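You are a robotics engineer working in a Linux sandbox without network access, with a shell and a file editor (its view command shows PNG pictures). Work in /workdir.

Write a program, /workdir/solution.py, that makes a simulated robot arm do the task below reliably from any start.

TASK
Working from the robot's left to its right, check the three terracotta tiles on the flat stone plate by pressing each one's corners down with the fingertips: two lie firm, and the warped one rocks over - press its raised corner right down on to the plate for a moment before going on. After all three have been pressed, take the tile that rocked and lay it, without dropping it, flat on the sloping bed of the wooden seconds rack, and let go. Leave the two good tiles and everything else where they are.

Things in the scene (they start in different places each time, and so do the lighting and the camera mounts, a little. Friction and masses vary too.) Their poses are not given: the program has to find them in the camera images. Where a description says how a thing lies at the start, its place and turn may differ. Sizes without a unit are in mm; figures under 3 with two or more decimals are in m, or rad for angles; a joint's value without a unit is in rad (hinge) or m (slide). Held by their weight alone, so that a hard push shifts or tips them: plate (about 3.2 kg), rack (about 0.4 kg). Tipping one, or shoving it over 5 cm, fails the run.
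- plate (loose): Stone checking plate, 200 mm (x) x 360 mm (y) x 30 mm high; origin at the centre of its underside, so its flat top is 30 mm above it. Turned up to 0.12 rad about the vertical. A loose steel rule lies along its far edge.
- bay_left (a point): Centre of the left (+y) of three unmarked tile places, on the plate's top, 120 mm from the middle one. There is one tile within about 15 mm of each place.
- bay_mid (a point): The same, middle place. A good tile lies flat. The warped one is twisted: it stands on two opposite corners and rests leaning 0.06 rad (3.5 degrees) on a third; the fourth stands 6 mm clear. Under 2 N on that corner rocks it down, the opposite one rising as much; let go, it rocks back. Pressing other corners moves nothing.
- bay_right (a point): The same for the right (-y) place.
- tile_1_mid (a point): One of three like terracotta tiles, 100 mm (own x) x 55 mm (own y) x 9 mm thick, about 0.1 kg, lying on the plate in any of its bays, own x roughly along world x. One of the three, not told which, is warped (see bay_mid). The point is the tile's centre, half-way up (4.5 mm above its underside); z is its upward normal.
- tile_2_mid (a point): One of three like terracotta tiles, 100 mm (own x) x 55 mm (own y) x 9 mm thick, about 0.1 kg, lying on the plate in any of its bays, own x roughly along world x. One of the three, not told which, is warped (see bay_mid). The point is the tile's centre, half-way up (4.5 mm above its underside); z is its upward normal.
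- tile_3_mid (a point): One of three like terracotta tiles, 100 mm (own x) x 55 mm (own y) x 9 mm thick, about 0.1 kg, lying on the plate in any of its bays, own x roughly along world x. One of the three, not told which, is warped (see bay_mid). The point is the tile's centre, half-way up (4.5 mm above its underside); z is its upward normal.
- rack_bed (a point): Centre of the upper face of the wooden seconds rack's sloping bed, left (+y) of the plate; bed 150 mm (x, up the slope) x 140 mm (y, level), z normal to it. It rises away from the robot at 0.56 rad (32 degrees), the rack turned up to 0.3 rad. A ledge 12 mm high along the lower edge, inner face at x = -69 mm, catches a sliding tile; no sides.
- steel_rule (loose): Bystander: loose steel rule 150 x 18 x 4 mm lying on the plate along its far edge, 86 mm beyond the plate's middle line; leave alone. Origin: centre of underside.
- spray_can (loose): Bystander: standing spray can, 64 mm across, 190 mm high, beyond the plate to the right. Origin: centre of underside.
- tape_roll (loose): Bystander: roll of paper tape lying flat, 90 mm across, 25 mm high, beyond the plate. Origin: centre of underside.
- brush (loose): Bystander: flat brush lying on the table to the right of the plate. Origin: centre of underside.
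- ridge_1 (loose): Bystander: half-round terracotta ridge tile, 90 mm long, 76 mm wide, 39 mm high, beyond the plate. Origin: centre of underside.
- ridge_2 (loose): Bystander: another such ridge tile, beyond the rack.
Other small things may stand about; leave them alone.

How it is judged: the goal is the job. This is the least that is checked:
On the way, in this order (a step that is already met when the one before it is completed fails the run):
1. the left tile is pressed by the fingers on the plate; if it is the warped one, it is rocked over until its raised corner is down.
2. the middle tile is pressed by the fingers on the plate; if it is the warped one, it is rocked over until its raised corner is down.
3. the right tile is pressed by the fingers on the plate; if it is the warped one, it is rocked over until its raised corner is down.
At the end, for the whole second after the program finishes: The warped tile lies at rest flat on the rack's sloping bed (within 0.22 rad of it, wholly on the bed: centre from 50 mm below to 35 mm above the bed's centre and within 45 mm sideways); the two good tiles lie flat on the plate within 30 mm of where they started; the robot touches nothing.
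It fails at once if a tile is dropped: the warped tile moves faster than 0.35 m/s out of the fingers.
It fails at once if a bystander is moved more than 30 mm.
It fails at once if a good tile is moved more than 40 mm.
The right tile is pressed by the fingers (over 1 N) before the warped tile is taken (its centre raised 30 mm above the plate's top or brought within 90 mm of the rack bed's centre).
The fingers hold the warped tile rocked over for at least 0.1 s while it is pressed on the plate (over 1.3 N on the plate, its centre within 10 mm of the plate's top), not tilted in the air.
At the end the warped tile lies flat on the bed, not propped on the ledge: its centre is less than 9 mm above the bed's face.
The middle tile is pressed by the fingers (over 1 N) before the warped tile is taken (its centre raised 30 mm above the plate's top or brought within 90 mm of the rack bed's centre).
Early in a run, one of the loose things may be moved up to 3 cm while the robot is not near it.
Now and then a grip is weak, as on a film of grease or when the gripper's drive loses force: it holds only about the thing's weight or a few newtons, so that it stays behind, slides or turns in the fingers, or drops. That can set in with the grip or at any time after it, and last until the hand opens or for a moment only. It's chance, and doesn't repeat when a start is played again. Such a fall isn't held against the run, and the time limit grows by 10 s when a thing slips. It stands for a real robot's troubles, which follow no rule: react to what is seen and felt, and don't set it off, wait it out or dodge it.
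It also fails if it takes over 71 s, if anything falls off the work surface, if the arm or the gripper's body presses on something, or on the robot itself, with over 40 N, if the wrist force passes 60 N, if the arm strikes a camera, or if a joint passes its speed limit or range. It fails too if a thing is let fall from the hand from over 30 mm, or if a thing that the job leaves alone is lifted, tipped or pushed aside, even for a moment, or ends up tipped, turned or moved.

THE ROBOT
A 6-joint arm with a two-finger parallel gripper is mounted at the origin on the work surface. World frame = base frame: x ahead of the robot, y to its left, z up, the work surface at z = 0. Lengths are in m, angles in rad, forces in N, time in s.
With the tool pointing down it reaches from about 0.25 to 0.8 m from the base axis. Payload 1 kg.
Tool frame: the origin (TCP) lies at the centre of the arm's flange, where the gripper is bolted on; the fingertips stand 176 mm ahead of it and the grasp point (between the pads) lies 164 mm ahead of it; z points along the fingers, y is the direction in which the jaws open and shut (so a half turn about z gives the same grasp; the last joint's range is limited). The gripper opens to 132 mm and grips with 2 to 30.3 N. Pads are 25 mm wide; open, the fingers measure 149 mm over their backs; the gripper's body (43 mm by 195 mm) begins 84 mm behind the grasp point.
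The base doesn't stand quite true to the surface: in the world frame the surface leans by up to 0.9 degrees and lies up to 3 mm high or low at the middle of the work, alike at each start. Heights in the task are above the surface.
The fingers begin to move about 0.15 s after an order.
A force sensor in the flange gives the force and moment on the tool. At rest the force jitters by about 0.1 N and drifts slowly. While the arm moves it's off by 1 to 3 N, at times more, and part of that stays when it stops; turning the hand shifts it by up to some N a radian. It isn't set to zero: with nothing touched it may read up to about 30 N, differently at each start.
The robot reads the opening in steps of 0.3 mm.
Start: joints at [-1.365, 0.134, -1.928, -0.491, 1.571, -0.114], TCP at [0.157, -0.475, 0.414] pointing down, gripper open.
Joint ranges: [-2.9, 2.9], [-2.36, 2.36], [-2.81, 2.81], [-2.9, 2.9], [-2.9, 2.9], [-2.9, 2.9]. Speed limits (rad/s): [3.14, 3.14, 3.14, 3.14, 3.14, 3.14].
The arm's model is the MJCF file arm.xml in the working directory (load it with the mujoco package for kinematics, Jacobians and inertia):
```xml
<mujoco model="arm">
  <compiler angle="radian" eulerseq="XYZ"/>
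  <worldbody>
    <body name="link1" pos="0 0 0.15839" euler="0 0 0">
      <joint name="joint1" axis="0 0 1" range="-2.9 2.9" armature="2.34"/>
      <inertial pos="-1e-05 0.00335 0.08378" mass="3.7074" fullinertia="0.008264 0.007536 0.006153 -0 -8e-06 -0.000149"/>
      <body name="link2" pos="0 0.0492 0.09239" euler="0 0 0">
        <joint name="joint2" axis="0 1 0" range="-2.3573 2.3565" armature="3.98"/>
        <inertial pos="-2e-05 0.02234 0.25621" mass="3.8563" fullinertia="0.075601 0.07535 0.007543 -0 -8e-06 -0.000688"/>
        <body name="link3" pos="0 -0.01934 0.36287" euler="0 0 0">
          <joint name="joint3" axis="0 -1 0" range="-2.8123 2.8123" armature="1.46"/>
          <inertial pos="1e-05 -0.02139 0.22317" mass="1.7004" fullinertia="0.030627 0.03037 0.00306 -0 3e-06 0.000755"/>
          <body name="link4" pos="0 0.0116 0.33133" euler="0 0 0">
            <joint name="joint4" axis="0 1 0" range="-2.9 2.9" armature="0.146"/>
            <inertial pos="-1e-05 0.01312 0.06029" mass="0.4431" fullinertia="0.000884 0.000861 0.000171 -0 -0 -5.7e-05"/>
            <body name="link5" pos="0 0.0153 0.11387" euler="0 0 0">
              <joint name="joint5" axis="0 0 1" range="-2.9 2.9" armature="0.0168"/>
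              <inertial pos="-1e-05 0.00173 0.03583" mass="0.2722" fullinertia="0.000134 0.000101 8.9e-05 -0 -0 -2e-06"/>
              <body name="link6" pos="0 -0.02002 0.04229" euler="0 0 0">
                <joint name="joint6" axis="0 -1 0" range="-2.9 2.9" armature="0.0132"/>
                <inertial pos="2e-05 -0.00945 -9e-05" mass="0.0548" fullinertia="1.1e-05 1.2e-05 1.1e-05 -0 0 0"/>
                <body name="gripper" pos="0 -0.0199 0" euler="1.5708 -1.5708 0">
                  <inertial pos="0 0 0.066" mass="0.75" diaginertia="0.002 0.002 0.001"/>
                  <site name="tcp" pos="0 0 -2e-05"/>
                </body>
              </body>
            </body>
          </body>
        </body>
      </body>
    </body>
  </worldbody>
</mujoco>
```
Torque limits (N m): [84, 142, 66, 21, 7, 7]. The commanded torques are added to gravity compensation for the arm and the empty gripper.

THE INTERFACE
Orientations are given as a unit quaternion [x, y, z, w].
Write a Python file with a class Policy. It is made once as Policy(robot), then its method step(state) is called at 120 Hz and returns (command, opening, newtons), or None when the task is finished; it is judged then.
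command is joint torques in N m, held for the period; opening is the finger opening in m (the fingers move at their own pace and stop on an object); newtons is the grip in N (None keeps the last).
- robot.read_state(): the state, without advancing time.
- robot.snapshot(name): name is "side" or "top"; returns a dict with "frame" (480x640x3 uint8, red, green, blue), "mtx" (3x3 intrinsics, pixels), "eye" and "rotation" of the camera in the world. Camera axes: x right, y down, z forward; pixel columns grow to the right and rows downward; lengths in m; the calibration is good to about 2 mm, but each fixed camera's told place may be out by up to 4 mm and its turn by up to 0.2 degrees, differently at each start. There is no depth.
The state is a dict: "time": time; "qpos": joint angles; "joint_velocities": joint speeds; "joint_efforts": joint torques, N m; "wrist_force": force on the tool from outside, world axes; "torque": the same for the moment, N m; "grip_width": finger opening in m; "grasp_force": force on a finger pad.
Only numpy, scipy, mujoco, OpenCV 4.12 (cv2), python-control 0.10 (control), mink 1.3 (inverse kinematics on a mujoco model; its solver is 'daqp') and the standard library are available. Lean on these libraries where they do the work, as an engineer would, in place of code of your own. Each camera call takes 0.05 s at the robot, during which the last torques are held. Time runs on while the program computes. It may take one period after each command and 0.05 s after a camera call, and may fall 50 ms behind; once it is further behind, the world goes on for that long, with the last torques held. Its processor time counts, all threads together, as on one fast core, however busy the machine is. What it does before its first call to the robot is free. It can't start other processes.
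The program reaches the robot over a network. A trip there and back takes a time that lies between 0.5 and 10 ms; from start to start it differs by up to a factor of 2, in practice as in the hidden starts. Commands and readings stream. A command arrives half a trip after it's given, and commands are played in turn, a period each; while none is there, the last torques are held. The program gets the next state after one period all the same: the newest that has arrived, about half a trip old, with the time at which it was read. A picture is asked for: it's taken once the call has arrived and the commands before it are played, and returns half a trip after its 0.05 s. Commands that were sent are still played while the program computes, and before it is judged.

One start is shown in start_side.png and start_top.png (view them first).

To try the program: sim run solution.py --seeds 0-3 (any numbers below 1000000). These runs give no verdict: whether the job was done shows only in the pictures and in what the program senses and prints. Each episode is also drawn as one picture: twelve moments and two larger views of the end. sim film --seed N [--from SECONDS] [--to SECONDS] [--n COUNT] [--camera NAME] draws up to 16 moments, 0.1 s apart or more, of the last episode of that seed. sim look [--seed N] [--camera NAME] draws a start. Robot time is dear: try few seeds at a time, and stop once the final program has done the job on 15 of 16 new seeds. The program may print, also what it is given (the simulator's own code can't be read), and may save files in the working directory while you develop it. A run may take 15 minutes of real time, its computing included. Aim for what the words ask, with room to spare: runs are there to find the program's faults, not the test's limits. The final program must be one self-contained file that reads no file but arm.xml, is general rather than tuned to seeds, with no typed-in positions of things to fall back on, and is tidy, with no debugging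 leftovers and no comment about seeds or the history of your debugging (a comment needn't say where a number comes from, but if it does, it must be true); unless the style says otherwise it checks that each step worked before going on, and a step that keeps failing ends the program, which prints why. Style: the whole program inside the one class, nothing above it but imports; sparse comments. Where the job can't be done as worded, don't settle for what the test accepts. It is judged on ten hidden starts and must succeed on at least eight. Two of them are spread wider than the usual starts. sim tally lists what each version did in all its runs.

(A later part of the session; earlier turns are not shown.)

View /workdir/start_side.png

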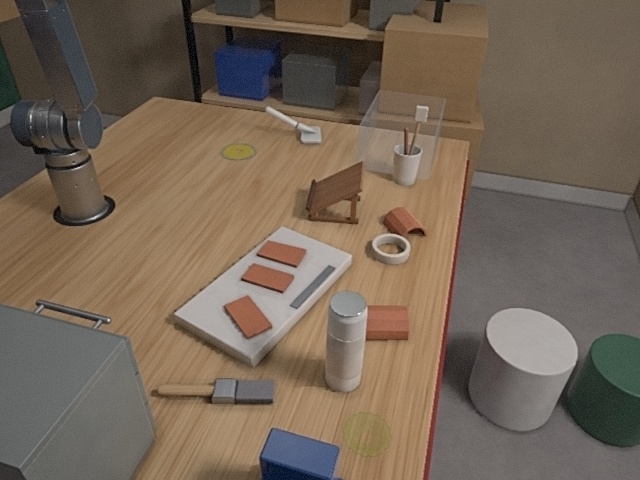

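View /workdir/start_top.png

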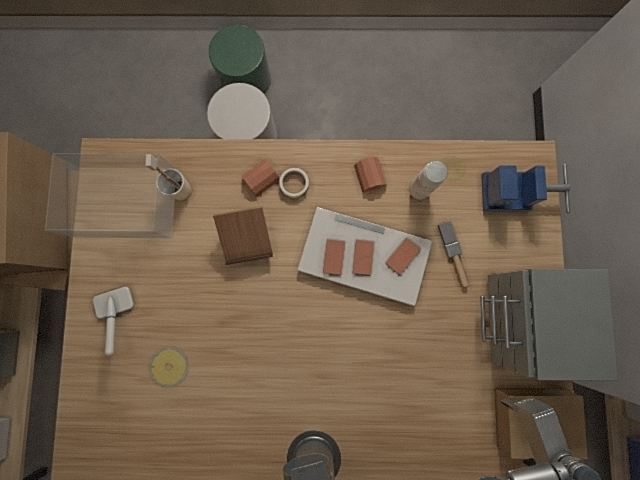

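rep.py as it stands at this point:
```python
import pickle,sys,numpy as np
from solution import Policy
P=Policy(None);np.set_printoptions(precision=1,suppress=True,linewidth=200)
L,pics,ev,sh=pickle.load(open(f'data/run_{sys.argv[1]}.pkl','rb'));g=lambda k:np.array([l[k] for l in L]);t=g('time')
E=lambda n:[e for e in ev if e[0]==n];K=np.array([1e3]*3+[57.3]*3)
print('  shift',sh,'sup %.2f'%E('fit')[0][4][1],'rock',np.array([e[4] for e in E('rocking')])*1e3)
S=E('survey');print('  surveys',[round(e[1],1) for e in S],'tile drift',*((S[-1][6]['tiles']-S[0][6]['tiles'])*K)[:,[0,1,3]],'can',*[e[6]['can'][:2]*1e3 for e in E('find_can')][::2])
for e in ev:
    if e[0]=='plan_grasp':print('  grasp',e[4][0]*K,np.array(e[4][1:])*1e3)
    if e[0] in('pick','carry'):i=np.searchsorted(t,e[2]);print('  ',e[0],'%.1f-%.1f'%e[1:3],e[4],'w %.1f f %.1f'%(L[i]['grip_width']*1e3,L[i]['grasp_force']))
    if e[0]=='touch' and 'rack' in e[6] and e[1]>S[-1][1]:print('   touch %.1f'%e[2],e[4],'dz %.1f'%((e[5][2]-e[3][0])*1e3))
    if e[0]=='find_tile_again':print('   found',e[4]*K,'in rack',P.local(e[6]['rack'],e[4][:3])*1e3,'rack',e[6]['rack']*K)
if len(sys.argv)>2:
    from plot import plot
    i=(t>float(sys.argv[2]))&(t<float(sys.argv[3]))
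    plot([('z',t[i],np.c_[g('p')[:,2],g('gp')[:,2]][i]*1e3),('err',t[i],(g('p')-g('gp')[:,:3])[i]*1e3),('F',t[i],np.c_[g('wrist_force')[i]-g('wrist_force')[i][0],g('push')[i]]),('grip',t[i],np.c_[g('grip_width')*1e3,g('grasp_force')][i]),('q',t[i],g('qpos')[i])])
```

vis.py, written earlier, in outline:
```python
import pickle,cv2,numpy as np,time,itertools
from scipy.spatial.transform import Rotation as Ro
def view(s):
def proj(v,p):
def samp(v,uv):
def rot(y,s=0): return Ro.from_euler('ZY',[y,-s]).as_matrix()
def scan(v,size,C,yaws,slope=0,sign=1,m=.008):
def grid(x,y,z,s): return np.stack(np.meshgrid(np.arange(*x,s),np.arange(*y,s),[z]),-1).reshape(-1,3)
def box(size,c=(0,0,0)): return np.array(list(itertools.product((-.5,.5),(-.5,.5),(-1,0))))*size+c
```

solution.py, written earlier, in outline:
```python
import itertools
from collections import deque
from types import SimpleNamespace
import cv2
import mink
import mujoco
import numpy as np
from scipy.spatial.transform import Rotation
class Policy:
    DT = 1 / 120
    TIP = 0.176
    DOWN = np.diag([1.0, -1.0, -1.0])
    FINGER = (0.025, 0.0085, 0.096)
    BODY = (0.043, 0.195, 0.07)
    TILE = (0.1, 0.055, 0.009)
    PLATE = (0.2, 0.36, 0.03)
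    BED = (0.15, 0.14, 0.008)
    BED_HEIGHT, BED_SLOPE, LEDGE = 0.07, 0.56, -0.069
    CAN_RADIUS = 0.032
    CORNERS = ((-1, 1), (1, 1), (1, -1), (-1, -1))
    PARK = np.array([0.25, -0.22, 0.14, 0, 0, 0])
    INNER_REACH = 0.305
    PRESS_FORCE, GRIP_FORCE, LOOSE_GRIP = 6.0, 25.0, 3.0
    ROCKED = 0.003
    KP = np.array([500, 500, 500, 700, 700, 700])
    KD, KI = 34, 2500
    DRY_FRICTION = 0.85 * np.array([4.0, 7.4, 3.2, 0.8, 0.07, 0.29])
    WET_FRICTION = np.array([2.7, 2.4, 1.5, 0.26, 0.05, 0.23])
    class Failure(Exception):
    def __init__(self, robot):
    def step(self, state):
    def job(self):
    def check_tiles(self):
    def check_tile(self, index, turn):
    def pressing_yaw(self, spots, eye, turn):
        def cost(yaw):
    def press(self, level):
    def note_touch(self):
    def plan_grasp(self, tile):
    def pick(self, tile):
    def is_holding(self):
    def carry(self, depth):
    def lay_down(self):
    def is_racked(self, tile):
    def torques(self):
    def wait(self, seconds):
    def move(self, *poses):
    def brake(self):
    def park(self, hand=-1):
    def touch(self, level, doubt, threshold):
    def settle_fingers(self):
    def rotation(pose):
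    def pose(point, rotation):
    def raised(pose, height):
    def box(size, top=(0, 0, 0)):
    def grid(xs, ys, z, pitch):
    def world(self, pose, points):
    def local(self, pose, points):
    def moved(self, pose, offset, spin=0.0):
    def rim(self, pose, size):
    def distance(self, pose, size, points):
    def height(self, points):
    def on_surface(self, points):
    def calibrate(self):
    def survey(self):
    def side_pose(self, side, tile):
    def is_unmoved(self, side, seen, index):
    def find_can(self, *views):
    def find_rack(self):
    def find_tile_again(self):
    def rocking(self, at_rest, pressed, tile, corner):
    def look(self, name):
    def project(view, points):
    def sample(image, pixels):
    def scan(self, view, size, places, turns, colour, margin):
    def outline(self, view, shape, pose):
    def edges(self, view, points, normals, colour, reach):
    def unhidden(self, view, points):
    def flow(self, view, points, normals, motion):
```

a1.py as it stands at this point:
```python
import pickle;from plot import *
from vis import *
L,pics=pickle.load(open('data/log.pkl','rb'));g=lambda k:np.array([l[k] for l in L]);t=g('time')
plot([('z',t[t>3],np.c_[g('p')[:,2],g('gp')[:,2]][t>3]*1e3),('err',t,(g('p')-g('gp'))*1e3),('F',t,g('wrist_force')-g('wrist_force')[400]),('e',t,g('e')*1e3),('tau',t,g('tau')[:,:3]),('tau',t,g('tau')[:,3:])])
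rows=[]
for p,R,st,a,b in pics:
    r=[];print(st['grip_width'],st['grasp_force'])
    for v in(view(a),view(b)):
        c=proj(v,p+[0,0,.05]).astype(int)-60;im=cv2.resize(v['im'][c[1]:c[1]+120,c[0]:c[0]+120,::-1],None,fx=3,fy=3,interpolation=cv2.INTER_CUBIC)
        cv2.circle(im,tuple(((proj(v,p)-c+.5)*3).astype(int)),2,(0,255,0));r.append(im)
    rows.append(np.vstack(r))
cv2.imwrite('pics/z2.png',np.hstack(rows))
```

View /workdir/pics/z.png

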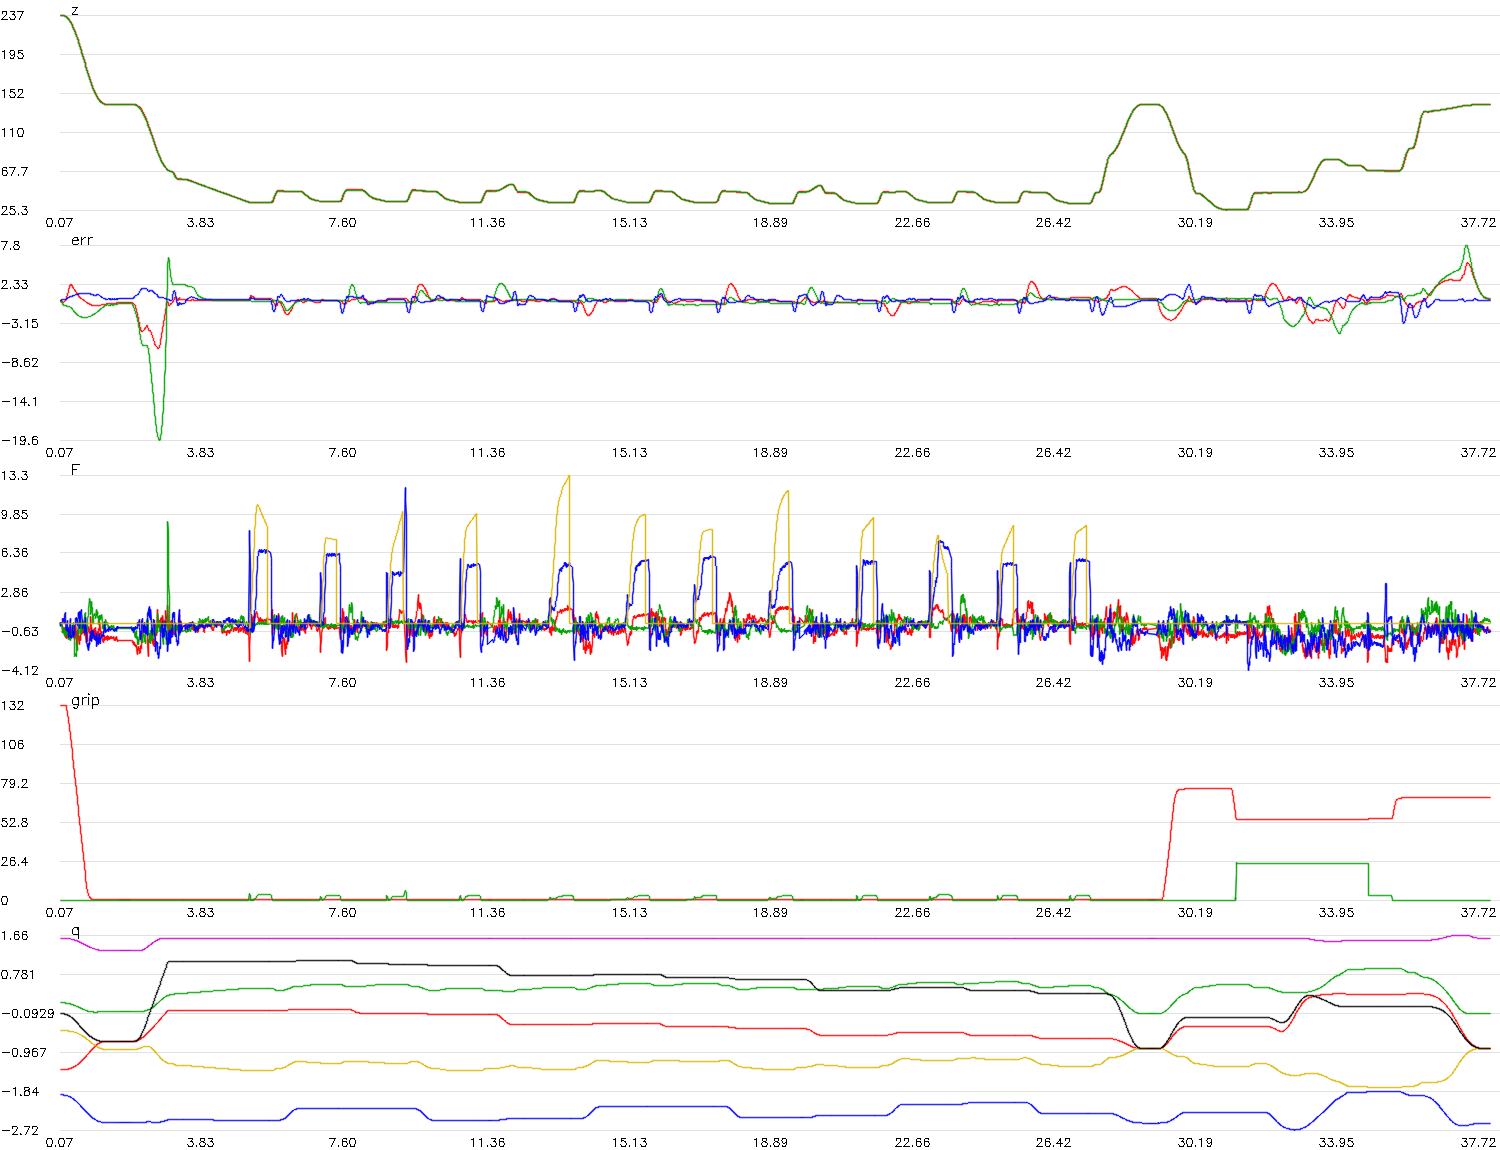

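```bash
cd /workdir; python rep.py 3 33.8 36 >/dev/null; sim film --seed 3 --from 31 --to 36.5 --n 12 --camera side
cat > crop.py <<'E'
import pickle,sys,cv2,numpy as np
from vis import view,proj
from solution import Policy
P=Policy(None);ims=[]
for s in sys.argv[1:]:
    L,pics,ev,sh=pickle.load(open(f'data/run_{s}.pkl','rb'))
    r=[]
    for pic in([p for p in pics if p[1]=='top'][k] for k in(1,-1)):
        v=view(pic[2]);im=cv2.resize(v['im'][140:360,140:460,::-1],None,fx=1.5,fy=1.5,interpolation=cv2.INTER_CUBIC);cv2.putText(im,s,(5,20),0,.7,(0,255,0),2);r.append(im)
    ims.append(np.vstack(r))
while len(ims)%4: ims.append(ims[0]*0)
cv2.imwrite('pics/z2.png',np.vstack([np.hstack(ims[i:i+4]) for i in range(0,len(ims),4)]))
E
```

View /workdir/pics/z.png

View /workdir/pics/film_28_3.png

```text
picture: /workdir/pics/part_0_3.png
```

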